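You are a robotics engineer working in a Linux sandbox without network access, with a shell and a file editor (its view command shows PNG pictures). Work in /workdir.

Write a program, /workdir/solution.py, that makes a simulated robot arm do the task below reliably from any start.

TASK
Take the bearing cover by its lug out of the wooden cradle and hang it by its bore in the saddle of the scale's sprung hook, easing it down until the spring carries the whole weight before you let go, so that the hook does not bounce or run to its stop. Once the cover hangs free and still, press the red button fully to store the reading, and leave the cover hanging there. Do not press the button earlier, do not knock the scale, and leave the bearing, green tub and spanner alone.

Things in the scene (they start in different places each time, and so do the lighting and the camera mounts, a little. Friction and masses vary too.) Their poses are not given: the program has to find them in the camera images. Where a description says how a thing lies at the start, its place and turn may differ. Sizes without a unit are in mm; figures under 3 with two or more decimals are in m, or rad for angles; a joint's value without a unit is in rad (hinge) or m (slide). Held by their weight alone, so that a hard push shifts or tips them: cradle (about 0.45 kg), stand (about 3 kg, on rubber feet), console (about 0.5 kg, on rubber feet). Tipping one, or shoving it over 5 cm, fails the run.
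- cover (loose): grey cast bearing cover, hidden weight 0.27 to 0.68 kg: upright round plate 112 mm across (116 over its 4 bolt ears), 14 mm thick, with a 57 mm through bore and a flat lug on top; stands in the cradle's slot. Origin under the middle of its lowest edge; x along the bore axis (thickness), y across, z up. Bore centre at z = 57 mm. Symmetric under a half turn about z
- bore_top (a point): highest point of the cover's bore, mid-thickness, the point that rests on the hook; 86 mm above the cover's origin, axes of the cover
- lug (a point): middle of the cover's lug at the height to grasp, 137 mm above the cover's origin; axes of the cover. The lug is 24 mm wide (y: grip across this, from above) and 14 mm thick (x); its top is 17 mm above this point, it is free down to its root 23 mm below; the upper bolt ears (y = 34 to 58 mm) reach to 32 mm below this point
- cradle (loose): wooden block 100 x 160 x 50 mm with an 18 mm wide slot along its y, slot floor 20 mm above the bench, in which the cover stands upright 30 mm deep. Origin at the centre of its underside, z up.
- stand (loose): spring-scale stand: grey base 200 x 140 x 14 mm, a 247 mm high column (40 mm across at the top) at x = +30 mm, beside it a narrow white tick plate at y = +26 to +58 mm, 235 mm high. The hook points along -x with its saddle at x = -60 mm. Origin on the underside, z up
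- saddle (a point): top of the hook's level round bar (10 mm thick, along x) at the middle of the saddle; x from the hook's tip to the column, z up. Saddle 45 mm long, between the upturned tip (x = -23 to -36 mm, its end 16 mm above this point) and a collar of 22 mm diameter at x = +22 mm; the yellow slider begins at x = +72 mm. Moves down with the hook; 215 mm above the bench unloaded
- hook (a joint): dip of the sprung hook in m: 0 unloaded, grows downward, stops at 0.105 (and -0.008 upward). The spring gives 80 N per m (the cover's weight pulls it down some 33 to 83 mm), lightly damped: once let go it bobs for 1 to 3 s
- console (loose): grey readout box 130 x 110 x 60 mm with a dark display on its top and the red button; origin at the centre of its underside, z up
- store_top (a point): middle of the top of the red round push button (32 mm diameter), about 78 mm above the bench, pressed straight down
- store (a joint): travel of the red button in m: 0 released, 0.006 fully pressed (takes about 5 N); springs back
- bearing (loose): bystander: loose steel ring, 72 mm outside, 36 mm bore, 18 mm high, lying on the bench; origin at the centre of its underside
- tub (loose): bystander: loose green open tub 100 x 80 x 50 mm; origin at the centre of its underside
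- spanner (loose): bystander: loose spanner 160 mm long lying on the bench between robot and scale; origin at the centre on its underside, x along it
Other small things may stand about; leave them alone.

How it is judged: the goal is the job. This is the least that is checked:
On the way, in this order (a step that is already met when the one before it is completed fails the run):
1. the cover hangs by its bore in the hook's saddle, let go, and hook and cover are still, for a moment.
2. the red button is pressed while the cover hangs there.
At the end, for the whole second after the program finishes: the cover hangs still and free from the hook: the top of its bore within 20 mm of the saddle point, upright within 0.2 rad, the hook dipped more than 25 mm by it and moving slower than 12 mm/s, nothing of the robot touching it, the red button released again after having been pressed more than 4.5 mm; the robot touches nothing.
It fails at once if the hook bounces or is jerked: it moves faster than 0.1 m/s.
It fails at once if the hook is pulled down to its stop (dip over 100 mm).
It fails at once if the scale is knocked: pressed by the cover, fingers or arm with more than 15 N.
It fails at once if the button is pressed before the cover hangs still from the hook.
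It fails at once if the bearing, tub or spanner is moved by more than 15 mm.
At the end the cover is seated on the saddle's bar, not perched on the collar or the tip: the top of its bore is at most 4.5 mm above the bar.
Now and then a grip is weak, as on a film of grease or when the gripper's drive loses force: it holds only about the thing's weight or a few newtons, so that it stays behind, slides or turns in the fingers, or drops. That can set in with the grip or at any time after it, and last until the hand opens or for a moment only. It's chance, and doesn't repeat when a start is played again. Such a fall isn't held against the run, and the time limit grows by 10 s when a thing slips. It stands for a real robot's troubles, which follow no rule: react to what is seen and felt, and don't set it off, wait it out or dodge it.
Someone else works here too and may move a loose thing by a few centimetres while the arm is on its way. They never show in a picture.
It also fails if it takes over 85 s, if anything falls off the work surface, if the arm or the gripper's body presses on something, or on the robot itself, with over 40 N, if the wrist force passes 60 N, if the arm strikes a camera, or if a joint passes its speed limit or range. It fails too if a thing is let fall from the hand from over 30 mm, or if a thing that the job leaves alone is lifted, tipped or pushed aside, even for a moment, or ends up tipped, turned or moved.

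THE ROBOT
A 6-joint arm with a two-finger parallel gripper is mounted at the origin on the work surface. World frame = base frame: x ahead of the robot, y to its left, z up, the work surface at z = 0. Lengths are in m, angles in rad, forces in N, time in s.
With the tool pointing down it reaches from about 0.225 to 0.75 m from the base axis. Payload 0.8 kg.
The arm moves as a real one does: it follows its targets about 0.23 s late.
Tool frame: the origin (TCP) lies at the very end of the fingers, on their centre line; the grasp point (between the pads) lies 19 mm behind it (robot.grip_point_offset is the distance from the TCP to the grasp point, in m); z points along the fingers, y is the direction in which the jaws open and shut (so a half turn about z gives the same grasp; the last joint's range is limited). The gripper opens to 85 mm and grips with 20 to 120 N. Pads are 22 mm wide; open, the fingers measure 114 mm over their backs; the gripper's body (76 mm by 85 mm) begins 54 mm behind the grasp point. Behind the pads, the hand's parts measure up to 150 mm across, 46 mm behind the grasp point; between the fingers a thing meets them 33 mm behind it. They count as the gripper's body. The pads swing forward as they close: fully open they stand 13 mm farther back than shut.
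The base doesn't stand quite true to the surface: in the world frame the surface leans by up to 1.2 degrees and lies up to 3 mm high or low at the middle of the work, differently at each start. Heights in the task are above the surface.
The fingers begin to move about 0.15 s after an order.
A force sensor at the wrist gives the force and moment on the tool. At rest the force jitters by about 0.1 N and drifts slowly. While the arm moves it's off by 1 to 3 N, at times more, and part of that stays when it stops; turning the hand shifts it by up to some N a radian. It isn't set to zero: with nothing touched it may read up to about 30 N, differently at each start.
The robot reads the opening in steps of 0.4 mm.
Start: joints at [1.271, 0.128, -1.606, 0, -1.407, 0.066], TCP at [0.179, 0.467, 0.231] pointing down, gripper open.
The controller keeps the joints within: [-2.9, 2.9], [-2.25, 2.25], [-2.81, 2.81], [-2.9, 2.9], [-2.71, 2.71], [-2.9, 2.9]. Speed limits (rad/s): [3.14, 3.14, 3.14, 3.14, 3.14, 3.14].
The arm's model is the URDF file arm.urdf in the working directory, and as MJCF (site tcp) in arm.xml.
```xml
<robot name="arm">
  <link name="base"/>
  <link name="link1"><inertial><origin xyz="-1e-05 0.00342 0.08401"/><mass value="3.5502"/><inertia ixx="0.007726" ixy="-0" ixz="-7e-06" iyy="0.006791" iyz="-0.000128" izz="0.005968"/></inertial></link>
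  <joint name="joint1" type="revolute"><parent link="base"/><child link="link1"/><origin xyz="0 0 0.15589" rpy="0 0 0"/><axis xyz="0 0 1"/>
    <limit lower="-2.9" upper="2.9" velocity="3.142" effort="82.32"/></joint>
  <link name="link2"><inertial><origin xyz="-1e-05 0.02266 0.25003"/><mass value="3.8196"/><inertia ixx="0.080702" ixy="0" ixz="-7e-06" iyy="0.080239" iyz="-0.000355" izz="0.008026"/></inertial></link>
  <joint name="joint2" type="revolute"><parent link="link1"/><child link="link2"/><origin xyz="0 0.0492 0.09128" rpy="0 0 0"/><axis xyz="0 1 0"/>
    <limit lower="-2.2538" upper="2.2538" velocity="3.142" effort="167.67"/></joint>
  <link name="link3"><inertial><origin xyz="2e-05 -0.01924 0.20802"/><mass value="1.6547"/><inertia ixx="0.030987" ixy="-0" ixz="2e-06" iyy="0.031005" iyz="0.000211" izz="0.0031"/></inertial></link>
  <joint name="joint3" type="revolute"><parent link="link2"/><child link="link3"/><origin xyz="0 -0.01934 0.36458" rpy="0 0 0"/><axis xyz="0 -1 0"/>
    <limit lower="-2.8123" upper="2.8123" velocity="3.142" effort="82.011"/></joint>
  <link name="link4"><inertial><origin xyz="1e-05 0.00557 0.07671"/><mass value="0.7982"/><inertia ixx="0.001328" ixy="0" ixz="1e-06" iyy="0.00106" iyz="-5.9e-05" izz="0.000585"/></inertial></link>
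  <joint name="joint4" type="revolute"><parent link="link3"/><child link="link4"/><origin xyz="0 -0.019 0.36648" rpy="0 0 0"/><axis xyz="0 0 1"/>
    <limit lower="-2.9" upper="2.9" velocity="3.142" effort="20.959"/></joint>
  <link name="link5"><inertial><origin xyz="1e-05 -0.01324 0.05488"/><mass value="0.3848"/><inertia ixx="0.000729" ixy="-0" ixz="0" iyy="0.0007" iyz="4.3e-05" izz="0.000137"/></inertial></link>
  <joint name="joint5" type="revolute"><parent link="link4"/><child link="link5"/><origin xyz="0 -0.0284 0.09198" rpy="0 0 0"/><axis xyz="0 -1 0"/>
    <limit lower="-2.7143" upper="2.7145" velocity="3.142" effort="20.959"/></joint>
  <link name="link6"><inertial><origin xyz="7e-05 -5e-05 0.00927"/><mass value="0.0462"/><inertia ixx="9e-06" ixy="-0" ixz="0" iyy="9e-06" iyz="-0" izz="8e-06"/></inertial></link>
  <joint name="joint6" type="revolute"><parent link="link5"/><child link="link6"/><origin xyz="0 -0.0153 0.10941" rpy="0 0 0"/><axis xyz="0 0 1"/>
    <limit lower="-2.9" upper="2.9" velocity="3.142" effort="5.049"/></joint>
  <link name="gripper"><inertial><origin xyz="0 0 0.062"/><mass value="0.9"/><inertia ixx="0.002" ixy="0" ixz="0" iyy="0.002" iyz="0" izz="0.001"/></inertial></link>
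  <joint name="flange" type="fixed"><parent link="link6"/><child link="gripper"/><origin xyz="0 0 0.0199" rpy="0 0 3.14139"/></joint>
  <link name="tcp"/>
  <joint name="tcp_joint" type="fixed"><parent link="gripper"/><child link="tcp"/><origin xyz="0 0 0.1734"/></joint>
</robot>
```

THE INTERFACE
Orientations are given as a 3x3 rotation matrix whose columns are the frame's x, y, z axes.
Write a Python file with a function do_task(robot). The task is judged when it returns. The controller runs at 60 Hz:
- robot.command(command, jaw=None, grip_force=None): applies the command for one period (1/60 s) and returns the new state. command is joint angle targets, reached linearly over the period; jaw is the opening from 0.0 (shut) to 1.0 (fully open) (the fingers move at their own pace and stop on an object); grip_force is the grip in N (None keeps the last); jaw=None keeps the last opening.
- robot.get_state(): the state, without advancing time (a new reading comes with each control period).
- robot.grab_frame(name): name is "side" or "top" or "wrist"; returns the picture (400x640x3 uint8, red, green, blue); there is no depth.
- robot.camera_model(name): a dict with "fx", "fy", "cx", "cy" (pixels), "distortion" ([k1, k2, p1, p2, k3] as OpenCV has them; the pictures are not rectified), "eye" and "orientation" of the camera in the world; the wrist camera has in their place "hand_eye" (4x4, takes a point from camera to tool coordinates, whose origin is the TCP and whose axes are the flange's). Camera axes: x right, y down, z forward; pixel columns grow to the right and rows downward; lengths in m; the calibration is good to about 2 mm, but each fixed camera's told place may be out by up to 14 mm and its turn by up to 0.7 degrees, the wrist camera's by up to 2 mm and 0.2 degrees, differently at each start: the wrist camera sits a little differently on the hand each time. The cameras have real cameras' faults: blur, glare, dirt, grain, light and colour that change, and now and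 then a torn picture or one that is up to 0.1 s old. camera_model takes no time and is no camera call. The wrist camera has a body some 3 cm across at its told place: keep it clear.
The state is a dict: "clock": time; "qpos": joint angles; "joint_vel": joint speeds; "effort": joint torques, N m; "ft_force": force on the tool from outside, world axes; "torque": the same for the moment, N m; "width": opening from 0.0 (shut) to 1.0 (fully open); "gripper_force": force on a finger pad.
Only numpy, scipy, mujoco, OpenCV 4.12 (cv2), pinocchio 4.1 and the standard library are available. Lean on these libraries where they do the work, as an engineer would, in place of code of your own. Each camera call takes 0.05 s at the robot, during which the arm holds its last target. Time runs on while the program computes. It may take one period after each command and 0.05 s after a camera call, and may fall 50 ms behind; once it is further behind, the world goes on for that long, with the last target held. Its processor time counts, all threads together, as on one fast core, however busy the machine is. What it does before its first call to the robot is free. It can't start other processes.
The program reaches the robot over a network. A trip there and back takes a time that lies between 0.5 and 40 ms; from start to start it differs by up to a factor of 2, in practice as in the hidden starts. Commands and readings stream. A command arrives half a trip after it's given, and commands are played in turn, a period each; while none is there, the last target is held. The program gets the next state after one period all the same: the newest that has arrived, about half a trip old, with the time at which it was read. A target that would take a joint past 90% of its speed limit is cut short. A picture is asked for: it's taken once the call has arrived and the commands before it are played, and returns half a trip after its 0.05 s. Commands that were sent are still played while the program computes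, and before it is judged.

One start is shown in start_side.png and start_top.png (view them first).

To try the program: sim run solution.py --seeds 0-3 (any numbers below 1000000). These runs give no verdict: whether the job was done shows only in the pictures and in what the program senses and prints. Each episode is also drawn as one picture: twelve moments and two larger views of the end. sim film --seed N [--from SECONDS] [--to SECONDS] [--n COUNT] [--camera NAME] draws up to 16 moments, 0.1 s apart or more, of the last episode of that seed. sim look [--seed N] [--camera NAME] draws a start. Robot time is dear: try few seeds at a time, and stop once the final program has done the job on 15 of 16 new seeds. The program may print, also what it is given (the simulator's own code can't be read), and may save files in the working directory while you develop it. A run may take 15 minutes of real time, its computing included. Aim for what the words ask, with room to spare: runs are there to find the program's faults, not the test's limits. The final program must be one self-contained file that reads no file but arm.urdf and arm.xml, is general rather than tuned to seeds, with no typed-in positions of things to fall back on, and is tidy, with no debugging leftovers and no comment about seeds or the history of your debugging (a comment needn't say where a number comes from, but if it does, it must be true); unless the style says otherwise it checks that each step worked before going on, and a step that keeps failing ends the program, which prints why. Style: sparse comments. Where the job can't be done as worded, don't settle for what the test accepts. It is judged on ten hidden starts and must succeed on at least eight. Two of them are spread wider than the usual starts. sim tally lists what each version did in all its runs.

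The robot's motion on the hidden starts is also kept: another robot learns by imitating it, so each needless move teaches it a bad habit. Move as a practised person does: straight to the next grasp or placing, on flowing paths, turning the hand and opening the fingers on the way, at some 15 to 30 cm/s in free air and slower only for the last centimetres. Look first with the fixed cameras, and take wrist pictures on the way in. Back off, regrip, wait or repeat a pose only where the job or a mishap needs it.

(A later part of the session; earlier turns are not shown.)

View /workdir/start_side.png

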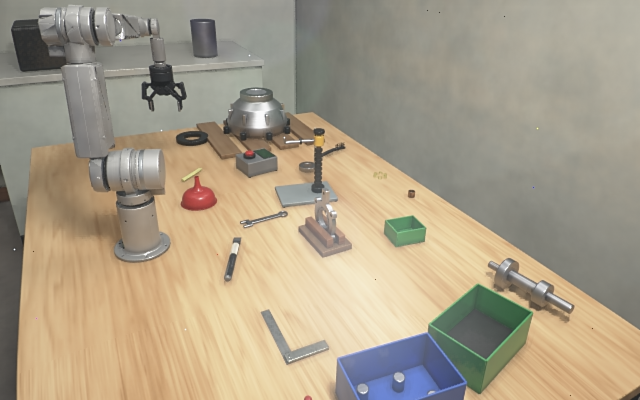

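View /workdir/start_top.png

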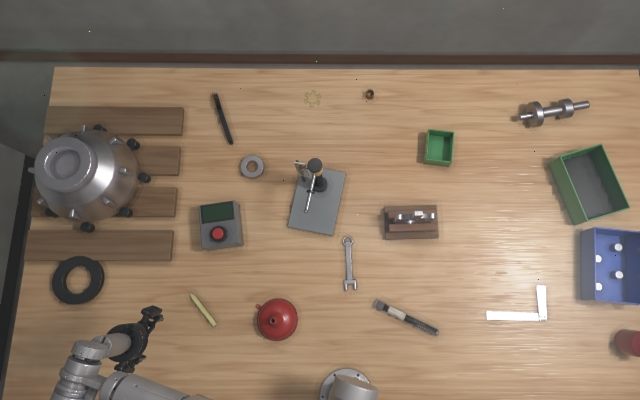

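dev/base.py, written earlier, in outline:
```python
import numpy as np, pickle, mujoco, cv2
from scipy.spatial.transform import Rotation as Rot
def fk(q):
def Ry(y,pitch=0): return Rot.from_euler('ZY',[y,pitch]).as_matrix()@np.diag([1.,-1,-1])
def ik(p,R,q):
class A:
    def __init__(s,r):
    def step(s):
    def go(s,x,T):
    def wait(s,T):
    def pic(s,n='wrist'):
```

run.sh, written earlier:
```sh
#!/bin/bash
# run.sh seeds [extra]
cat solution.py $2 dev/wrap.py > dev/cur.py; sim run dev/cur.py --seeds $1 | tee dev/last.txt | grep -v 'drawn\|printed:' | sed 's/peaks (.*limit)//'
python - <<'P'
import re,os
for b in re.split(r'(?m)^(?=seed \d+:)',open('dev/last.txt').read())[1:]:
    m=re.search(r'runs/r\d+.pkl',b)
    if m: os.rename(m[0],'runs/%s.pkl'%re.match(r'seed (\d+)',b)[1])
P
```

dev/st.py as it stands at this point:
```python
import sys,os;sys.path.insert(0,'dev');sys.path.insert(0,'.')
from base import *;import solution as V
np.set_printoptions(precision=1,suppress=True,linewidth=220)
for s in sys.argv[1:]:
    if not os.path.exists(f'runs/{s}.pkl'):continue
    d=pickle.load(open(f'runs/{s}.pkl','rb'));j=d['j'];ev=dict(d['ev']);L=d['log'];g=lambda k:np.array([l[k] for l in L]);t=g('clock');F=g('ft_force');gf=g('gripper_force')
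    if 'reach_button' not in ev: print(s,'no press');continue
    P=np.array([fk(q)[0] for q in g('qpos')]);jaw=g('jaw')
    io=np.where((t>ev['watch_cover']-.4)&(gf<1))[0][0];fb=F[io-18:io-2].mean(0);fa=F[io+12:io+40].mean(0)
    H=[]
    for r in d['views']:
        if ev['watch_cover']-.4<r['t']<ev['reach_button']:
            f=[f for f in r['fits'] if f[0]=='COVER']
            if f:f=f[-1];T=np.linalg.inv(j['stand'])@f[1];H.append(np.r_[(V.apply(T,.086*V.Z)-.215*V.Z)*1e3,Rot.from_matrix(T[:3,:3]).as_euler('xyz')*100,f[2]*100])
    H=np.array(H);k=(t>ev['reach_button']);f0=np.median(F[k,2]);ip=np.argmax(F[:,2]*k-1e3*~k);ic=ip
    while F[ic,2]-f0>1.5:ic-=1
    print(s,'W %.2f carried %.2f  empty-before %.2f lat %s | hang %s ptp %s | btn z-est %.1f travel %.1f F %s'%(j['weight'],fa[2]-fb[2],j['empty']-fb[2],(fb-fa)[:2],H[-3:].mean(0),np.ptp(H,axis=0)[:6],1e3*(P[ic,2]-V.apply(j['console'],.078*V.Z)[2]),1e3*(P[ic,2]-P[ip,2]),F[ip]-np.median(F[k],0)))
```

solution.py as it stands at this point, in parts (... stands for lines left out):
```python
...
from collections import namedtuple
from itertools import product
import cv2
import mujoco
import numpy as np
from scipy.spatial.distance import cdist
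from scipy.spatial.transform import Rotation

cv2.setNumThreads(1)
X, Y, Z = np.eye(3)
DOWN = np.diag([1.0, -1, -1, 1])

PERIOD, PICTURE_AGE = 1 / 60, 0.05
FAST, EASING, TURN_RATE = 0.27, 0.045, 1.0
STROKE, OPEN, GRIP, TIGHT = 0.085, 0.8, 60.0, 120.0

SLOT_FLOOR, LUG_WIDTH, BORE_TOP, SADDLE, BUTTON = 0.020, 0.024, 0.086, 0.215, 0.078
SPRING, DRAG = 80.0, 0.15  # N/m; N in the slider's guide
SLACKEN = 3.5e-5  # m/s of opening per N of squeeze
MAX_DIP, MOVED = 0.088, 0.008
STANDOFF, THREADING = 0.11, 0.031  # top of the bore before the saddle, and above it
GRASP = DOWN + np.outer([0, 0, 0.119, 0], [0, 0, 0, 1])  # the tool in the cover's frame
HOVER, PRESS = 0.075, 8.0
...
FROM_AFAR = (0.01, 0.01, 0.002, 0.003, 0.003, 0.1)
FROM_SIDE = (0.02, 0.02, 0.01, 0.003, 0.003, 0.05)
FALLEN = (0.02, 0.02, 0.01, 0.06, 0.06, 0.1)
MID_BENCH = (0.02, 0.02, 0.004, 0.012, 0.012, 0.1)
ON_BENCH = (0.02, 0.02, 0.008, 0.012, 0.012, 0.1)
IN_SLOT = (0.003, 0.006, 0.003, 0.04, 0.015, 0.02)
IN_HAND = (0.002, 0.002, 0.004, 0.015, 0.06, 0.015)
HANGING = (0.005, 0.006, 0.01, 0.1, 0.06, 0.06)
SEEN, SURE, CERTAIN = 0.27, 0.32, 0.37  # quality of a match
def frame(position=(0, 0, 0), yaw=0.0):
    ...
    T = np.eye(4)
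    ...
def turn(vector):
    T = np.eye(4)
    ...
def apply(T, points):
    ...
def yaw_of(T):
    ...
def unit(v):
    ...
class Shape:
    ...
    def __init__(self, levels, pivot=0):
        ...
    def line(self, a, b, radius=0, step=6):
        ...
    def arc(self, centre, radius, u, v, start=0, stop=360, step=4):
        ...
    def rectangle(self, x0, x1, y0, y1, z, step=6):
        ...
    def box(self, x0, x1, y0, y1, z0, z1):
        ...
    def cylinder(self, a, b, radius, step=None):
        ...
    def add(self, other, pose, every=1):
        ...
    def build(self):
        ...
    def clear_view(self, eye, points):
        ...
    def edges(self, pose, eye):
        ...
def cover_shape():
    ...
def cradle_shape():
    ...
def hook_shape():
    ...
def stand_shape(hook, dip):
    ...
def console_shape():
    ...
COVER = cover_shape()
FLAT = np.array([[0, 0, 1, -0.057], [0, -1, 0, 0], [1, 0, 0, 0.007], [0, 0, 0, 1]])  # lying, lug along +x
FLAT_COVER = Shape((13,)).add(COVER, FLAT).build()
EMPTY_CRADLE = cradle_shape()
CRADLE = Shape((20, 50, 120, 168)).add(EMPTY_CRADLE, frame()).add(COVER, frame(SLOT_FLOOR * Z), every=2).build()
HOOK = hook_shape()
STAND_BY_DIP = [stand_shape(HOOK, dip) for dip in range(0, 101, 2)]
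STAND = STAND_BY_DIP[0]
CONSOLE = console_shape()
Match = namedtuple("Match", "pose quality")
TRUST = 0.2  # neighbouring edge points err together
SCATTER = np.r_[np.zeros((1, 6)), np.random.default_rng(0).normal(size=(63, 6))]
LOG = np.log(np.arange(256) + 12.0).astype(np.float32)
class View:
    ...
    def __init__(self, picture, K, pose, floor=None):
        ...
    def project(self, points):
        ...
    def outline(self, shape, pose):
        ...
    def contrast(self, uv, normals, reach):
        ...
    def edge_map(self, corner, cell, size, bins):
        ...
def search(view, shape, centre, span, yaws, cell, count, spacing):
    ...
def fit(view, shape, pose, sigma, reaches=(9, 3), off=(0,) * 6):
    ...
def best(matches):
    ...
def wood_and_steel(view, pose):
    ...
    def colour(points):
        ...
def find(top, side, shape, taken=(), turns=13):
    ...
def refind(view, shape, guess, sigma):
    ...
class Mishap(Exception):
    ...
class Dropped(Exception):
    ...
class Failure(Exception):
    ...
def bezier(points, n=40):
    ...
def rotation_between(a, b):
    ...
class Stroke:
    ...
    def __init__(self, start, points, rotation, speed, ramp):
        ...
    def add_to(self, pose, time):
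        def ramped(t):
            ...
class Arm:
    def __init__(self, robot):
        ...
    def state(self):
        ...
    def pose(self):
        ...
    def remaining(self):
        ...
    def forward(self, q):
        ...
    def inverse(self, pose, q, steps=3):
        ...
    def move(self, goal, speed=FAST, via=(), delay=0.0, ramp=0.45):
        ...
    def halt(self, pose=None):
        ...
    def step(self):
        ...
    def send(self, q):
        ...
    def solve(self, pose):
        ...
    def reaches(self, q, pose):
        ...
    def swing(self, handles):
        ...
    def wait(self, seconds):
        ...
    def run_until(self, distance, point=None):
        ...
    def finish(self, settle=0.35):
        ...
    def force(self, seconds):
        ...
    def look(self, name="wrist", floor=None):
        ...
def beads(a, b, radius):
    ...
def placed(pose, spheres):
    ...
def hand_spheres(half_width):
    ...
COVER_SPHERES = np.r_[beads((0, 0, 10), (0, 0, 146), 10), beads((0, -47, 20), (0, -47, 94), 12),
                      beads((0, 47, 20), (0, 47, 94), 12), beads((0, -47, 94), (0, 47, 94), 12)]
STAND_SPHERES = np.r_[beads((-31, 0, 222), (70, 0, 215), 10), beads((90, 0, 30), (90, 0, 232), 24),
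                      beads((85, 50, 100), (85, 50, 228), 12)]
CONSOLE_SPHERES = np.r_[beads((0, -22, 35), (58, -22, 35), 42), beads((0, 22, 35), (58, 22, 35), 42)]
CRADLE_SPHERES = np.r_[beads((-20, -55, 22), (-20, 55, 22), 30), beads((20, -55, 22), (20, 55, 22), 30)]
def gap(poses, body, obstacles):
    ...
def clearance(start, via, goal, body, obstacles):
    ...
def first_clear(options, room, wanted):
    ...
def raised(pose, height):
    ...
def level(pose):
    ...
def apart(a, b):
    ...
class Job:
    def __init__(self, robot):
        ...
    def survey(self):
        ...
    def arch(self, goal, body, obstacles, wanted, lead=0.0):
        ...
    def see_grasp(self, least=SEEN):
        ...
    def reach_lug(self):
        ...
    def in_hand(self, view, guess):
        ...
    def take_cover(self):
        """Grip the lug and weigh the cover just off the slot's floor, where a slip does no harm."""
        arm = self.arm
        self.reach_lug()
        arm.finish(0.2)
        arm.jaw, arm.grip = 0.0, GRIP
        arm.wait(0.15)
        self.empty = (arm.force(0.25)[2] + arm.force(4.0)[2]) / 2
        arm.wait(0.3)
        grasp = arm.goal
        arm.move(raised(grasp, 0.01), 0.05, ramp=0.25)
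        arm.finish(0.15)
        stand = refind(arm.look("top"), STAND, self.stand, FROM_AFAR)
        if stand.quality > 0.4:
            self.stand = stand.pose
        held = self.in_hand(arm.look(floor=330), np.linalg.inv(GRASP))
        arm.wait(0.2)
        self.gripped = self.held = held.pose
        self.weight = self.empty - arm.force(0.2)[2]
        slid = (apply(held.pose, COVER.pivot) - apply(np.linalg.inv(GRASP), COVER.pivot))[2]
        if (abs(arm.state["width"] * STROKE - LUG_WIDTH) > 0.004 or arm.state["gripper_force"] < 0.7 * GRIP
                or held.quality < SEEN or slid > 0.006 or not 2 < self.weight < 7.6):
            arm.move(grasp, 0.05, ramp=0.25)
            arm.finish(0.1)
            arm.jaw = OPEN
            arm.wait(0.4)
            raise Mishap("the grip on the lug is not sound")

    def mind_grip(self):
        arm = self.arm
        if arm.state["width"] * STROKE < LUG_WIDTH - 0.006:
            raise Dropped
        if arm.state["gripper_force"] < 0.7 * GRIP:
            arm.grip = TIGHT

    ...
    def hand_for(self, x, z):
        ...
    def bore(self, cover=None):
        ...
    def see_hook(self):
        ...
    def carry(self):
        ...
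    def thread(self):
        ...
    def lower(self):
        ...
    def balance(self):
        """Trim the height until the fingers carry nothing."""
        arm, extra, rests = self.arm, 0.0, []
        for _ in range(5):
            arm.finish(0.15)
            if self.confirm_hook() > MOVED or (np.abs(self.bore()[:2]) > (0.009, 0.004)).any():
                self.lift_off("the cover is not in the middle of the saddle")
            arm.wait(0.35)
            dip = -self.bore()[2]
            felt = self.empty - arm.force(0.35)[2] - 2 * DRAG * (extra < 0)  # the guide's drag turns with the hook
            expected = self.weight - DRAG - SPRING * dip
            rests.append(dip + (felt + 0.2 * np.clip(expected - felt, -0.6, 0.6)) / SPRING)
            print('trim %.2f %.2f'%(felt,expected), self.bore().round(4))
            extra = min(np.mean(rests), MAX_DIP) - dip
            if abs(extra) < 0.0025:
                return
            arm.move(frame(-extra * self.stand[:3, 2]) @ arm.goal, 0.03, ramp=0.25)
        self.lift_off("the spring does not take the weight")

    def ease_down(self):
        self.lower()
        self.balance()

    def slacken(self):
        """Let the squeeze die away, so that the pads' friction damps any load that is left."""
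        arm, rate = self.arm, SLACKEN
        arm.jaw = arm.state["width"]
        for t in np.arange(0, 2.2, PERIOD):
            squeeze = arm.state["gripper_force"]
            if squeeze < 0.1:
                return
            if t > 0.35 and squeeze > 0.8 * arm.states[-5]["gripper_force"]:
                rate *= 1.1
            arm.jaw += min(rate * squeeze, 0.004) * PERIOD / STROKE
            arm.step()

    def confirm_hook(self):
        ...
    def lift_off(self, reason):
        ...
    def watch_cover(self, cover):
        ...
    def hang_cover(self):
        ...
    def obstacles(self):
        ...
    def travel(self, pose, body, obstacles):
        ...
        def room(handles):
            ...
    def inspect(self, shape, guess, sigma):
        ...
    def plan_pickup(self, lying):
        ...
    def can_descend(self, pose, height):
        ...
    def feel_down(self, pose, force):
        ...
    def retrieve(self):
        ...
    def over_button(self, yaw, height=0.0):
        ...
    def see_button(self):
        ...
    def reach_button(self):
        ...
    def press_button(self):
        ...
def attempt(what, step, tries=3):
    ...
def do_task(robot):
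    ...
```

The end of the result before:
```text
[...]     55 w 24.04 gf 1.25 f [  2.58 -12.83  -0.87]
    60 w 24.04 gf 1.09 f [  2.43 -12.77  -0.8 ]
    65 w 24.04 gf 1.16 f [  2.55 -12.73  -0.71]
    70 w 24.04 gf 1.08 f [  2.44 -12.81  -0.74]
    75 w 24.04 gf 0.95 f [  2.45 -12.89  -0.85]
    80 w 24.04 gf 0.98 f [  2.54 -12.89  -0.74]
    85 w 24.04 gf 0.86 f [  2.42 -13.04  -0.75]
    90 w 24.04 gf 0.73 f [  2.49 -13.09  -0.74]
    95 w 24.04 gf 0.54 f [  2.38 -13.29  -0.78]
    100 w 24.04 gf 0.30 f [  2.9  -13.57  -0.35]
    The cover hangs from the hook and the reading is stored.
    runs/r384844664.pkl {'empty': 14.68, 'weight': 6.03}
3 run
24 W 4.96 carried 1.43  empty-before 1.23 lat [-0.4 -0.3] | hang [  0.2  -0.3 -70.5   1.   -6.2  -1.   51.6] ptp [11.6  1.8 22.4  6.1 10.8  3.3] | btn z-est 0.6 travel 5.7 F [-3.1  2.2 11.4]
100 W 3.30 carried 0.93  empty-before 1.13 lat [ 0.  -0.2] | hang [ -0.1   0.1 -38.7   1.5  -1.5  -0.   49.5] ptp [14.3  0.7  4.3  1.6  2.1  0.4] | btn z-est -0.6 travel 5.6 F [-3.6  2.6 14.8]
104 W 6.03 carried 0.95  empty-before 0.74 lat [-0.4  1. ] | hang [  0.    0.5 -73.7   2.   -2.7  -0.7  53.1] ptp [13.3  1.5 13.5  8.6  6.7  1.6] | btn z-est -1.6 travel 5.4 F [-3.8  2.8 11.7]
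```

```bash
cd /workdir && sed -i 's/min(rate \* squeeze, 0.004)/min(rate * squeeze, 0.0013)/; s/if t > 0.35 and squeeze > 0.8/if squeeze < 10 and squeeze > 0.8/; s/for t in np.arange(0, 2.2, PERIOD):/for _ in range(round(2.2 \/ PERIOD)):/' solution.py && sed -i 's/if squeeze < 10 and squeeze > 0.8 \* arm.states\[-5\]\["gripper_force"\]:/if 0.8 * arm.states[-5]["gripper_force"] < squeeze < 10:/' solution.py && sed -i 's/if f:f=f\[-1\];/if f:f=max(f,key=lambda x:x[2]);/' dev/st.py && OPENBLAS_NUM_THREADS=1 python dev/st.py 24 100 104; grep -n -A14 'def slacken' solution.py; dev/run.sh 24,104 dev/slow.py; OPENBLAS_NUM_THREADS=1 python dev/st.py 24 104
```

```text
24 W 4.96 carried 1.43  empty-before 1.23 lat [-0.4 -0.3] | hang [  0.2  -0.3 -70.5   1.   -6.2  -1.   51.6] ptp [ 0.7  0.3 15.1  1.5  2.5  0.6] | btn z-est 0.6 travel 5.7 F [-3.1  2.2 11.4]
100 W 3.30 carried 0.93  empty-before 1.13 lat [ 0.  -0.2] | hang [ -0.1   0.1 -38.7   1.5  -1.5  -0.   49.5] ptp [0.2 0.3 4.3 2.2 1.9 0.7] | btn z-est -0.6 travel 5.6 F [-3.6  2.6 14.8]
104 W 6.03 carried 0.95  empty-before 0.74 lat [-0.4  1. ] | hang [  0.    0.5 -73.7   2.   -2.7  -0.7  53.1] ptp [0.4 0.2 9.5 1.  1.2 0.3] | btn z-est -1.6 travel 5.4 F [-3.8  2.8 11.7]
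844:    def slacken(self):
845-        """Let the squeeze die away, so that the pads' friction damps any load that is left."""
846-        arm, rate = self.arm, SLACKEN
847-        arm.jaw = arm.state["width"]
848-        for _ in range(round(2.2 / PERIOD)):
849-            squeeze = arm.state["gripper_force"]
850-            if squeeze < 0.1:
851-                return
852-            if 0.8 * arm.states[-5]["gripper_force"] < squeeze < 10:
853-                rate *= 1.1
854-            arm.jaw += min(rate * squeeze, 0.0013) * PERIOD / STROKE
855-            arm.step()
856-
857-    def confirm_hook(self):
858-        for _ in range(3):
seed 24: ran (28.62 s, 0.33 s of it while the program computed)
  : {'wrist_N': 12.41, 'joint_speed': 0.2}; upsets: ['stand was moved 35 mm at 14.2 s']
    the cover slipped out of the fingers
    hanging the cover: the cover is not on the hook
    lowering the cover: hook or cover is not where it was
    trim 0.06 -0.03 [ 0.0003 -0.0001 -0.0626]
    20 w 23.68 gf 21.32 f [-3.97 -4.5  -0.87]
    25 w 23.68 gf 13.86 f [-3.9  -4.47 -1.05]
    30 w 23.68 gf 7.60 f [-3.95 -4.17 -1.15]
    35 w 23.68 gf 4.40 f [-3.98 -4.04 -1.1 ]
    40 w 23.68 gf 2.43 f [-3.98 -3.93 -1.1 ]
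    45 w 24.04 gf 1.20 f [-3.93 -3.87 -0.87]
    50 w 24.04 gf 0.70 f [-3.95 -3.81 -1.03]
    55 w 24.04 gf 0.63 f [-3.91 -3.75 -0.89]
    60 w 24.04 gf 0.56 f [-3.79 -3.85 -0.88]
    65 w 24.04 gf 0.48 f [-3.68 -3.73 -0.92]
    70 w 24.04 gf 0.46 f [-3.66 -3.79 -0.8 ]
    75 w 24.04 gf 0.43 f [-3.5  -3.86 -0.71]
    80 w 24.04 gf 0.38 f [-3.53 -3.79 -0.61]
    85 w 24.04 gf 0.26 f [-3.57 -3.98 -0.42]
    90 w 24.04 gf 0.19 f [-3.61 -3.81 -0.34]
    The cover hangs from the hook and the reading is stored.
    runs/r456021448.pkl {'empty': 7.52, 'weight': 5.13}
seed 104: ran (22.42 s, 0.3 s of it while the program computed)
  : {'wrist_N': 12.66, 'joint_speed': 0.2}
    trim 0.21 0.07 [-0.0005  0.0003 -0.072 ]
    20 w 23.31 gf 43.40 f [  4.22 -12.56  -0.83]
    25 w 23.31 gf 35.81 f [  4.23 -12.53  -0.92]
    30 w 23.68 gf 29.38 f [  4.2  -12.52  -0.86]
    35 w 23.68 gf 22.97 f [  4.39 -12.59  -0.88]
    40 w 23.68 gf 17.18 f [  4.35 -12.47  -0.93]
    45 w 23.68 gf 12.72 f [  4.15 -12.52  -0.79]
    50 w 23.68 gf 9.62 f [  4.22 -12.52  -0.82]
    55 w 23.68 gf 7.61 f [  4.26 -12.48  -0.83]
    60 w 23.68 gf 6.35 f [  4.19 -12.41  -0.89]
    65 w 24.04 gf 5.31 f [  4.16 -12.47  -0.85]
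    70 w 24.04 gf 4.20 f [  3.94 -12.33  -0.73]
    75 w 24.04 gf 3.02 f [  3.81 -12.47  -0.66]
    80 w 24.04 gf 1.93 f [  3.47 -12.64  -0.62]
    85 w 24.04 gf 1.38 f [  3.31 -12.89  -0.89]
    90 w 24.04 gf 1.11 f [  3.25 -13.09  -0.69]
    95 w 24.41 gf 0.96 f [  3.08 -13.29  -0.79]
    100 w 24.41 gf 0.82 f [  3.06 -13.33  -0.7 ]
    105 w 24.41 gf 0.60 f [  2.71 -13.5   -0.77]
    110 w 24.41 gf 0.31 f [  2.93 -13.74  -0.33]
    The cover hangs from the hook and the reading is stored.
    runs/r434050098.pkl {'empty': 14.65, 'weight': 5.98}
2 run
24 W 5.13 carried 0.82  empty-before 0.70 lat [-0.1  0. ] | hang [  0.3  -0.2 -70.4   1.1  -5.9  -0.7  51.4] ptp [0.4 0.2 3.2 1.6 2.8 0.7] | btn z-est 1.0 travel 6.2 F [-2.6  3.3 11.7]
104 W 5.98 carried 0.99  empty-before 0.75 lat [0.2 0.8] | hang [ -0.2   0.3 -73.7   3.   -2.8  -0.6  52.5] ptp [ 0.2  0.2 10.   1.4  0.5  0.2] | btn z-est -1.5 travel 5.4 F [-3.9  2.8 11.8]
```

```bash
cd /workdir && head -8 dev/last.txt; OPENBLAS_NUM_THREADS=1 python - <<'E'
import sys;sys.path.insert(0,'dev');sys.path.insert(0,'.')
from base import *
np.set_printoptions(precision=3,suppress=True,linewidth=200)
d=pickle.load(open('runs/24.pkl','rb'))
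print([(n,round(t,2)) for n,t in d['ev'] if n in('take_cover','carry','retrieve','thread','reach_lug','hang_cover','lower','slacken')])
t0=[t for n,t in d['ev'] if n=='carry'][0];t1=[t for n,t in d['ev'] if n=='retrieve'][0]
for l in d['log'][::4]:
    if t0-1.2<l['clock']<t1+.3: print('%.2f w %.1f gf %.1f'%(l['clock'],l['width']*85,l['gripper_force']),l['ft_force'],fk(l['qpos'])[0],l['jaw'])
E
sim film --seed 24 --from 3.5 --to 10 --n 12
```

```text
seed 24: ran (28.62 s, 0.33 s of it while the program computed)
  peaks (forces smoothed over 0.04 s; joint_speed as a share of its limit): {'wrist_N': 12.41, 'joint_speed': 0.2}; upsets: ['stand was moved 35 mm at 14.2 s']
  printed:
    the cover slipped out of the fingers
    hanging the cover: the cover is not on the hook
    lowering the cover: hook or cover is not where it was
    trim 0.06 -0.03 [ 0.0003 -0.0001 -0.0626]
    20 w 23.68 gf 21.32 f [-3.97 -4.5  -0.87]
[('hang_cover', 0.12), ('take_cover', 0.12), ('reach_lug', 0.12), ('carry', 5.09), ('hang_cover', 5.92), ('retrieve', 5.92), ('take_cover', 7.03), ('reach_lug', 7.03), ('carry', 9.98), ('thread', 12.59), ('lower', 13.45), ('lower', 15.43), ('slacken', 18.95)]
3.90 w 65.6 gf 0.0 [-3.398 -3.706  7.659] [0.584 0.268 0.141] 0.0
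3.97 w 56.1 gf 0.0 [-3.505 -3.521  7.707] [0.584 0.268 0.141] 0.0
4.03 w 46.3 gf 0.0 [-3.44  -3.66   7.685] [0.584 0.268 0.141] 0.0
4.10 w 36.1 gf 0.0 [-3.472 -3.682  7.653] [0.584 0.268 0.141] 0.0
4.17 w 26.2 gf 1.4 [-4.15  -7.874 10.386] [0.584 0.268 0.141] 0.0
4.23 w 23.3 gf 60.0 [-3.904 -4.351 13.277] [0.585 0.268 0.141] 0.0
4.30 w 23.3 gf 60.1 [-4.346 -4.034 13.568] [0.585 0.268 0.141] 0.0
4.37 w 23.3 gf 60.1 [-4.222 -4.062 13.651] [0.585 0.268 0.141] 0.0
4.43 w 23.3 gf 59.7 [-3.779 -2.974  9.769] [0.585 0.268 0.141] 0.0
4.50 w 23.3 gf 59.0 [-2.963 -3.087  5.819] [0.584 0.268 0.142] 0.0
4.57 w 23.3 gf 58.5 [-3.816 -4.175  1.992] [0.583 0.267 0.142] 0.0
4.63 w 23.3 gf 46.1 [-3.876 -4.012  4.262] [0.583 0.267 0.144] 0.0
4.70 w 23.3 gf 42.1 [-3.571 -3.447  4.343] [0.583 0.268 0.147] 0.0
4.77 w 23.3 gf 39.1 [-3.566 -4.042  5.38 ] [0.584 0.268 0.149] 0.0
4.96 w 23.3 gf 36.7 [-3.267 -4.071  5.214] [0.584 0.268 0.15 ] 0.0
5.03 w 23.3 gf 36.5 [-3.435 -3.996  5.223] [0.584 0.268 0.151] 0.0
5.09 w 23.3 gf 43.5 [-3.383 -3.89   4.737] [0.584 0.268 0.151] 0.0
5.16 w 23.3 gf 43.5 [-3.511 -3.842  4.641] [0.584 0.268 0.151] 0.0
5.22 w 23.3 gf 43.5 [-3.624 -3.826  4.621] [0.584 0.268 0.151] 0.0
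5.29 w 23.3 gf 43.5 [-3.449 -3.771  4.792] [0.584 0.268 0.151] 0.0
5.36 w 23.0 gf 43.5 [-3.018 -3.868  4.242] [0.584 0.268 0.152] 0.0
5.42 w 23.0 gf 43.5 [-3.424 -3.844  3.765] [0.584 0.268 0.154] 0.0
5.49 w 23.0 gf 43.5 [-3.434 -3.156  3.542] [0.584 0.268 0.159] 0.0
5.56 w 22.6 gf 43.5 [-3.94  -3.652  4.16 ] [0.584 0.268 0.166] 0.0
5.62 w 21.9 gf 43.5 [-2.71  -3.843  4.703] [0.584 0.268 0.175] 0.0
5.69 w 14.9 gf 0.0 [-1.82  -2.509  7.943] [0.584 0.268 0.185] 0.8
5.76 w 4.4 gf 0.0 [-3.851 -5.479 10.898] [0.583 0.266 0.196] 0.8
5.83 w 0.0 gf 0.0 [-2.831 -2.726  8.391] [0.584 0.266 0.199] 0.8
5.89 w 7.3 gf 0.0 [-3.11  -2.148  8.485] [0.585 0.266 0.195] 0.8
5.96 w 17.1 gf 0.0 [-3.486 -4.104  8.021] [0.584 0.266 0.19 ] 0.8
6.03 w 27.0 gf 0.0 [-3.172 -3.905  7.419] [0.584 0.266 0.186] 0.8
6.09 w 36.8 gf 0.0 [-3.331 -3.829  7.813] [0.584 0.267 0.184] 0.8
6.16 w 46.6 gf 0.0 [-3.658 -4.35   7.656] [0.584 0.267 0.184] 0.8
picture: /workdir/pics/part_2_24.png
```

View /workdir/pics/part_2_24.png

```bash
cd /workdir && OPENBLAS_NUM_THREADS=1 python - <<'E'
import sys,glob,pickle,numpy as np
for f in sorted(glob.glob('runs/[0-9]*.pkl')):
    d=pickle.load(open(f,'rb'));ev=d['ev']
    c=[t for n,t in ev if n=='carry']
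    if not c: continue
    t=np.array([l['clock'] for l in d['log']]);g=np.array([l['gripper_force'] for l in d['log']])
    e=[x for n,x in ev if n=='balance']
    a=g[(t>c[-1]-.5)&(t<=c[-1])]
    b=g[(t>c[-1])&(t<(e[-1] if e else c[-1]))]
    print(f[5:-4],'%.1f'%a.min(),'%.1f'%b.min() if len(b) else '',end=' | ')
E
```

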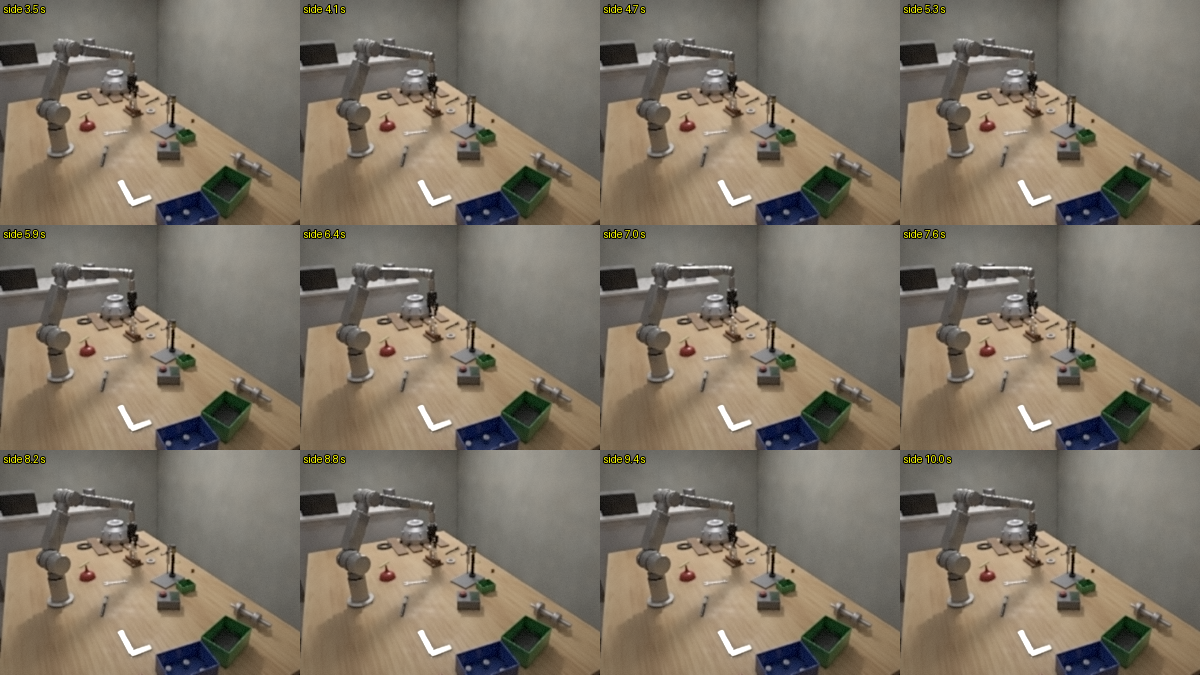

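```text
10 59.7  | 100 59.9 59.8 | 101 59.9 59.8 | 102 58.8 58.8 | 103 59.3 59.3 | 104 59.9 59.9 | 105 58.9 58.9 | 11 59.7  | 12 59.6 59.5 | 13 59.1 16.6 | 14 59.8  | 15 59.6  | 16 59.7  | 17 59.2 59.2 | 18 59.8 59.8 | 19 59.3  | 20 60.0  | 21 60.0  | 22 58.9  | 23 59.5 59.4 | 24 58.9 58.9 | 25 59.3 59.3 | 26 59.9 59.9 | 27 58.8 58.8 | 28 58.9 58.9 | 29 58.9 58.9 | 3 59.1  | 30 59.9 59.9 | 31 58.9 59.0 | 32 60.0 60.0 | 33 60.1 60.1 | 34 59.5 59.5 | 4 60.3  | 5 58.7  | 6 58.9  | 7 58.9  | 8 59.3  | 9 60.0  |
```

```bash
cd /workdir && python - <<'E'
s=open('solution.py').read()
def r(a,b):
    global s
    assert s.count(a)==1,(a,s.count(a))
    s=s.replace(a,b)
r('''        if (abs(arm.state["width"] * STROKE - LUG_WIDTH) > 0.004 or arm.state["gripper_force"] < 0.7 * GRIP
''','''        squeeze = min(s["gripper_force"] for s in arm.states[-20:])
        if (abs(arm.state["width"] * STROKE - LUG_WIDTH) > 0.004 or squeeze < WEAK
''')
r('''if arm.state["gripper_force"] < 0.7 * GRIP:''','''if arm.state["gripper_force"] < WEAK:''')
r("STROKE, OPEN, GRIP, TIGHT = 0.085, 0.8, 60.0, 120.0","STROKE, OPEN = 0.085, 0.8\nWEAK, GRIP, TIGHT = 53.0, 60.0, 120.0")
r('''            print('trim %.2f %.2f'%(felt,expected), self.bore().round(4))
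''','')
r("if abs(extra) < 0.0025:","if abs(extra) < 0.003:")
open('solution.py','w').write(s)
E
python -m pyflakes solution.py; awk 'length>120{print FNR": "length}' solution.py; grep -n 'print\|#' solution.py; sim run solution.py --seeds 200-215 | tee dev/final1.txt | grep -v 'printed:' | sed 's/peaks (.*limit)//'
```

```text
21:SPRING, DRAG = 80.0, 0.15  # N/m; N in the slider's guide
22:SLACKEN = 3.5e-5  # m/s of opening per N of squeeze
24:STANDOFF, THREADING = 0.11, 0.031  # top of the bore before the saddle, and above it
25:GRASP = DOWN + np.outer([0, 0, 0.119, 0], [0, 0, 0, 1])  # the tool in the cover's frame
28:# How far a fit may shift (m) and turn (rad) a part, about its own x, y and z.
37:SEEN, SURE, CERTAIN = 0.27, 0.32, 0.37  # quality of a match
66:# ---------------------------------------------------------------- shapes
205:FLAT = np.array([[0, 0, 1, -0.057], [0, -1, 0, 0], [1, 0, 0, 0.007], [0, 0, 0, 1]])  # lying, lug along +x
215:# ---------------------------------------------------------------- vision
218:TRUST = 0.2  # neighbouring edge points err together
392:# ---------------------------------------------------------------- motion
573:# ---------------------------------------------------------------- clearance
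620:# ---------------------------------------------------------------- the job
654:    # Taking the cover
744:    # Hanging it
832:            felt = self.empty - arm.force(0.35)[2] - 2 * DRAG * (extra < 0)  # the guide's drag turns with the hook
912:            print("the cover slipped out of the fingers")
921:    # Retrieving a fallen cover
1034:    # Storing the reading
1092:            print(f"{what}: {mishap}")
1102:        print("The cover hangs from the hook and the reading is stored.")
1104:        print(f"Stopped: {failure}")
seed 200: ran (20.57 s, 0.16 s of it while the program computed)
  : {'wrist_N': 12.47, 'joint_speed': 0.23}
    The cover hangs from the hook and the reading is stored.
seed 201: ran (18.67 s, 0.23 s of it while the program computed)
  : {'wrist_N': 14.5, 'joint_speed': 0.25}
    The cover hangs from the hook and the reading is stored.
seed 202: ran (22.07 s, 0.16 s of it while the program computed)
  : {'wrist_N': 12.99, 'joint_speed': 0.29}
    The cover hangs from the hook and the reading is stored.
seed 203: ran (21.08 s, 0.17 s of it while the program computed)
  : {'wrist_N': 13.1, 'joint_speed': 0.21}
    The cover hangs from the hook and the reading is stored.
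seed 204: ran (20.32 s, 0.16 s of it while the program computed)
  : {'wrist_N': 12.25, 'joint_speed': 0.2}
    The cover hangs from the hook and the reading is stored.
seed 205: ran (21.39 s, 0.3 s of it while the program computed)
  : {'wrist_N': 12.37, 'joint_speed': 0.23}
    The cover hangs from the hook and the reading is stored.
seed 206: ran (22.0 s, 0.21 s of it while the program computed)
  : {'wrist_N': 14.37, 'joint_speed': 0.23}
    The cover hangs from the hook and the reading is stored.
seed 207: ran (24.24 s, 0.28 s of it while the program computed)
  : {'wrist_N': 14.58, 'joint_speed': 0.19}; upsets: ['stand was moved 16 mm at 10.7 s']
    taking the cover: the grip on the lug is not sound
    lowering the cover: hook or cover is not where it was
    The cover hangs from the hook and the reading is stored.
seed 208: ran (20.91 s, 0.14 s of it while the program computed)
  : {'wrist_N': 13.62, 'joint_speed': 0.27}
    The cover hangs from the hook and the reading is stored.
seed 209: ran (20.82 s, 0.38 s of it while the program computed)
  : {'wrist_N': 12.11, 'joint_speed': 0.25}
    The cover hangs from the hook and the reading is stored.
seed 210: ran (21.55 s, 0.23 s of it while the program computed)
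  : {'wrist_N': 12.85, 'joint_speed': 0.3}
    The cover hangs from the hook and the reading is stored.
seed 211: ran (20.55 s, 0.27 s of it while the program computed)
  : {'wrist_N': 17.09, 'joint_speed': 0.2}
    The cover hangs from the hook and the reading is stored.
seed 212: ran (22.09 s, 0.17 s of it while the program computed)
  : {'wrist_N': 14.68, 'joint_speed': 0.27}
    The cover hangs from the hook and the reading is stored.
seed 213: ran (20.93 s, 0.17 s of it while the program computed)
  : {'wrist_N': 11.96, 'joint_speed': 0.23}
    The cover hangs from the hook and the reading is stored.
seed 214: ran (20.5 s, 0.21 s of it while the program computed)
  : {'wrist_N': 12.56, 'joint_speed': 0.18}
    The cover hangs from the hook and the reading is stored.
seed 215: ran (21.14 s, 0.19 s of it while the program computed)
  : {'wrist_N': 12.42, 'joint_speed': 0.23}
    The cover hangs from the hook and the reading is stored.
seed 200 drawn, picture: /workdir/pics/film_118_200.png
seed 201 drawn, picture: /workdir/pics/film_118_201.png
seed 202 drawn, picture: /workdir/pics/film_118_202.png
seed 203 drawn, picture: /workdir/pics/film_118_203.png
seed 204 drawn, picture: /workdir/pics/film_118_204.png
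seed 205 drawn, picture: /workdir/pics/film_118_205.png
seed 206 drawn, picture: /workdir/pics/film_118_206.png
seed 207 drawn, picture: /workdir/pics/film_118_207.png
seed 208 drawn, picture: /workdir/pics/film_118_208.png
seed 209 drawn, picture: /workdir/pics/film_118_209.png
seed 210 drawn, picture: /workdir/pics/film_118_210.png
seed 211 drawn, picture: /workdir/pics/film_118_211.png
seed 212 drawn, picture: /workdir/pics/film_118_212.png
seed 213 drawn, picture: /workdir/pics/film_118_213.png
seed 214 drawn, picture: /workdir/pics/film_118_214.png
seed 215 drawn, picture: /workdir/pics/film_118_215.png
16 run
```

View /workdir/pics/film_118_207.png

```bash
cd /workdir && python -c "
import cv2;print(cv2.imread('pics/film_118_207.png').shape)"; sim tally | tail -25
```

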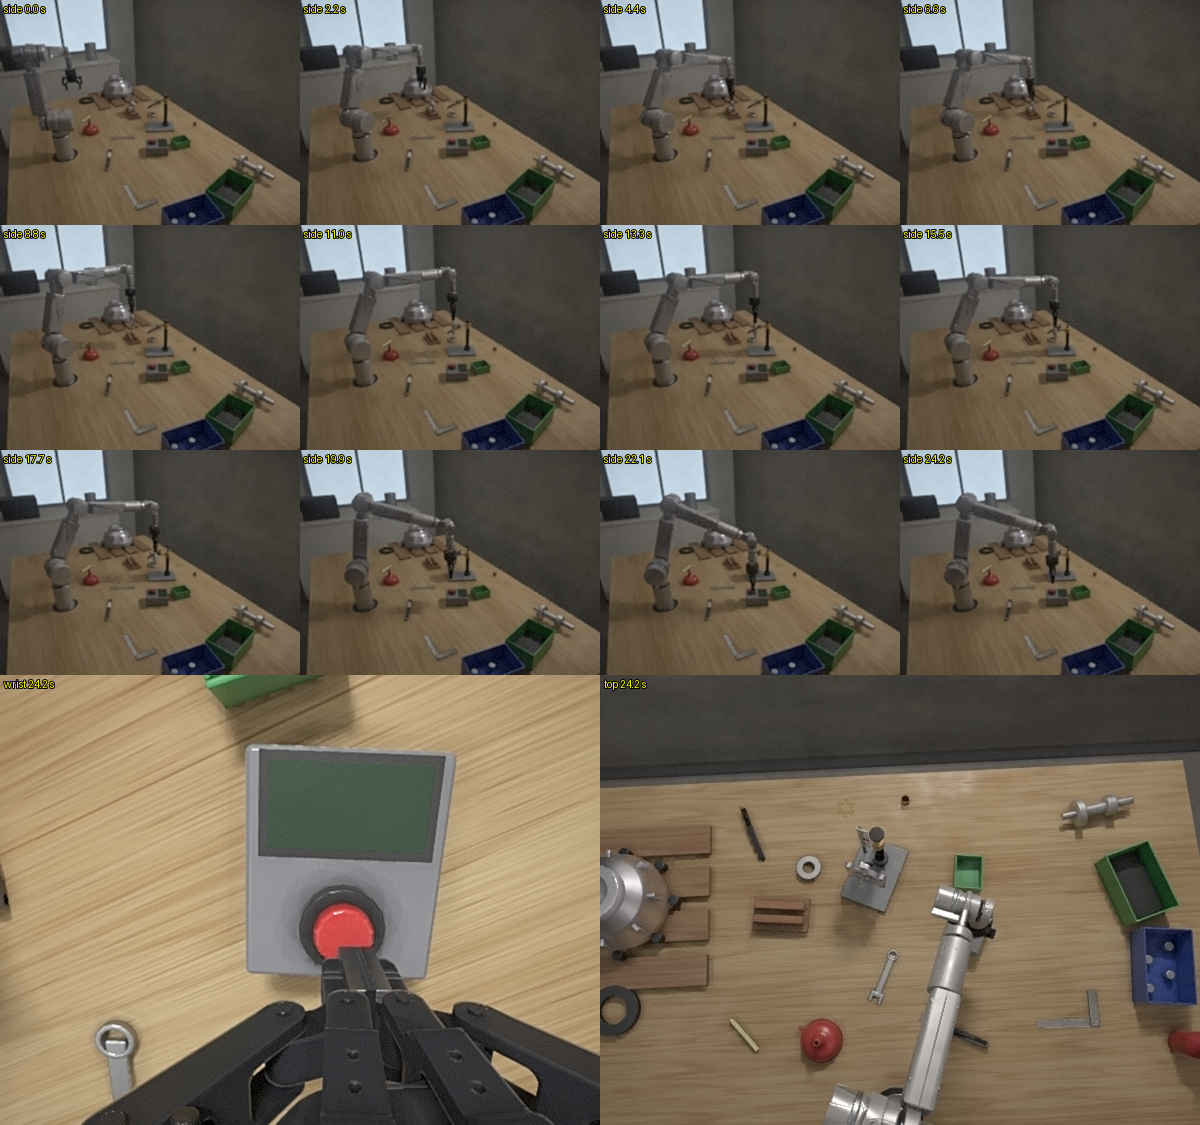

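```text
(1125, 1200, 3)
versions 1-6: 39 runs
version 7, dev/cur.py: 8 runs, on seeds 11-18; peak wrist force 7 N, highest fall 135 mm, largest shift of a thing to be left alone 21 mm
version 8, dev/cur.py: 12 runs, on seeds 11-22; peak wrist force 17 N, highest fall 0 mm, largest shift of a thing to be left alone 0 mm
version 9, dev/cur.py: 14 runs, on seeds 16,18,23-34; peak wrist force 17 N, highest fall 0 mm, largest shift of a thing to be left alone 1 mm
version 10, dev/cur.py: 4 runs, on seeds 12-15; peak wrist force 33 N, highest fall 127 mm, largest shift of a thing to be left alone 1 mm
version 11, dev/cur.py: 6 runs, on seeds 14-19; peak wrist force 29 N, highest fall 126 mm, largest shift of a thing to be left alone 89 mm
version 12, dev/cur.py: 8 runs, on seeds 24,26,100-105; peak wrist force 16 N, highest fall 0 mm, largest shift of a thing to be left alone 0 mm
version 13, dev/cur.py: 1 runs, on seeds 24; peak wrist force 13 N, highest fall 0 mm, largest shift of a thing to be left alone 0 mm
version 14, dev/cur.py: 2 runs, on seeds 24,103; peak wrist force 13 N, highest fall 0 mm, largest shift of a thing to be left alone 0 mm
version 15, dev/cur.py: 3 runs, on seeds 100,103-104; peak wrist force 15 N, highest fall 1 mm, largest shift of a thing to be left alone 0 mm
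version 16, dev/cur.py: 3 runs, on seeds 24,100,104; peak wrist force 16 N, highest fall 1 mm, largest shift of a thing to be left alone 1 mm
version 17, dev/cur.py: 2 runs, on seeds 24,104; peak wrist force 13 N, highest fall 0 mm, largest shift of a thing to be left alone 1 mm
version 18, solution.py as it stands: 16 runs, on seeds 200-215; peak wrist force 17 N, highest fall 0 mm, largest shift of a thing to be left alone 1 mm
```

```bash
cd /workdir && python - <<'E'
import cv2,numpy as np
T=[]
for s in range(200,216):
    im=cv2.imread(f'pics/film_118_{s}.png')[675:,600:][60:330,120:480]
    im=cv2.resize(im,None,fx=1.2,fy=1.2,interpolation=cv2.INTER_CUBIC);cv2.putText(im,str(s),(4,18),0,.6,(0,255,255),2);T.append(im)
cv2.imwrite('m.png',np.vstack([np.hstack(T[i:i+4]) for i in range(0,16,4)]))
E
ls -t pics | grep -E 'film_[0-9]+_(14|15|16|17|18|19)\.png' | head -8; sim tally | head -12
```

View /workdir/m.png

```text
film_83_19.png
film_83_18.png
film_83_17.png
film_83_16.png
film_83_15.png
film_83_14.png
film_77_15.png
film_77_14.png
versions 1-6: 39 runs
version 7, dev/cur.py: 8 runs, on seeds 11-18; peak wrist force 7 N, highest fall 135 mm, largest shift of a thing to be left alone 21 mm
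version 8, dev/cur.py: 12 runs, on seeds 11-22; peak wrist force 17 N, highest fall 0 mm, largest shift of a thing to be left alone 0 mm
version 9, dev/cur.py: 14 runs, on seeds 16,18,23-34; peak wrist force 17 N, highest fall 0 mm, largest shift of a thing to be left alone 1 mm
version 10, dev/cur.py: 4 runs, on seeds 12-15; peak wrist force 33 N, highest fall 127 mm, largest shift of a thing to be left alone 1 mm
version 11, dev/cur.py: 6 runs, on seeds 14-19; peak wrist force 29 N, highest fall 126 mm, largest shift of a thing to be left alone 89 mm
version 12, dev/cur.py: 8 runs, on seeds 24,26,100-105; peak wrist force 16 N, highest fall 0 mm, largest shift of a thing to be left alone 0 mm
version 13, dev/cur.py: 1 runs, on seeds 24; peak wrist force 13 N, highest fall 0 mm, largest shift of a thing to be left alone 0 mm
version 14, dev/cur.py: 2 runs, on seeds 24,103; peak wrist force 13 N, highest fall 0 mm, largest shift of a thing to be left alone 0 mm
version 15, dev/cur.py: 3 runs, on seeds 100,103-104; peak wrist force 15 N, highest fall 1 mm, largest shift of a thing to be left alone 0 mm
version 16, dev/cur.py: 3 runs, on seeds 24,100,104; peak wrist force 16 N, highest fall 1 mm, largest shift of a thing to be left alone 1 mm
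version 17, dev/cur.py: 2 runs, on seeds 24,104; peak wrist force 13 N, highest fall 0 mm, largest shift of a thing to be left alone 1 mm
```

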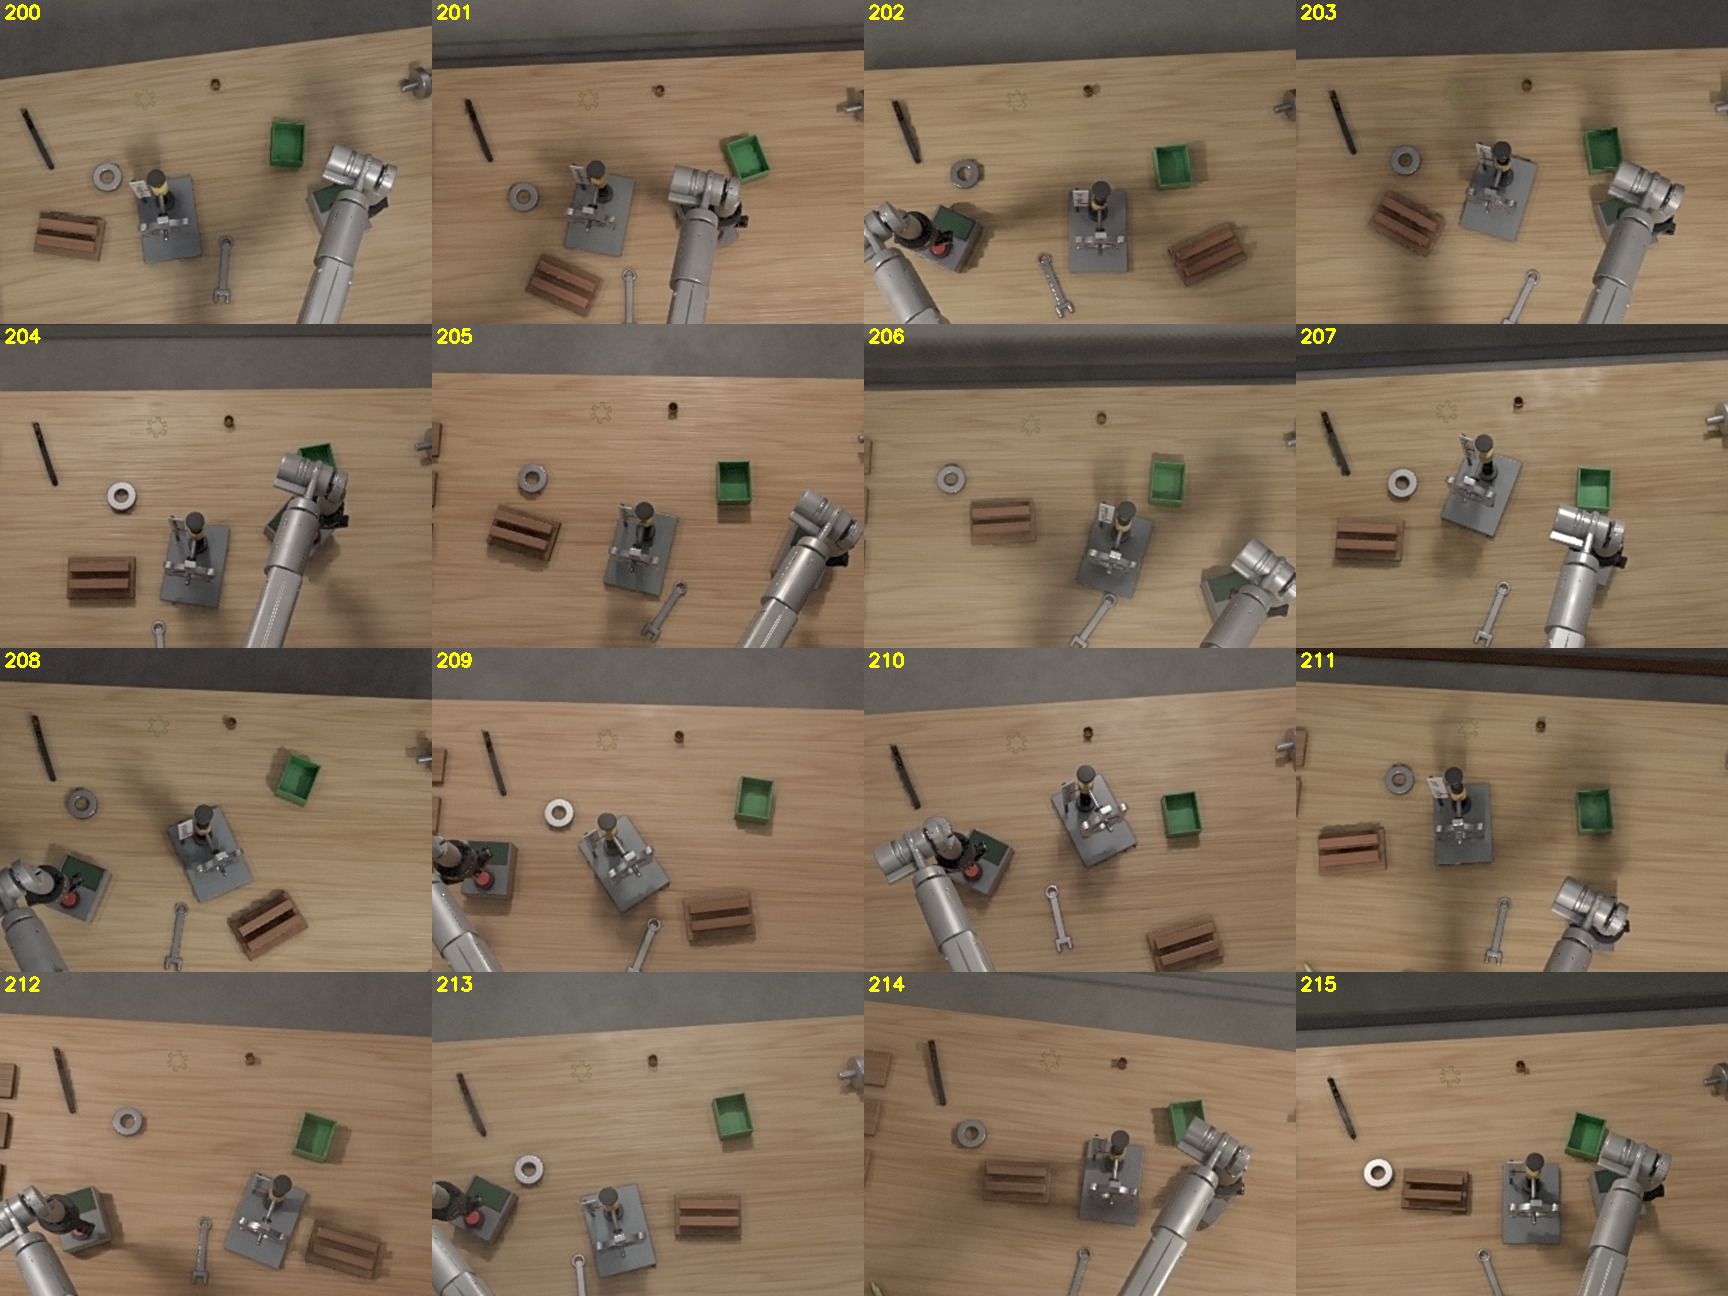

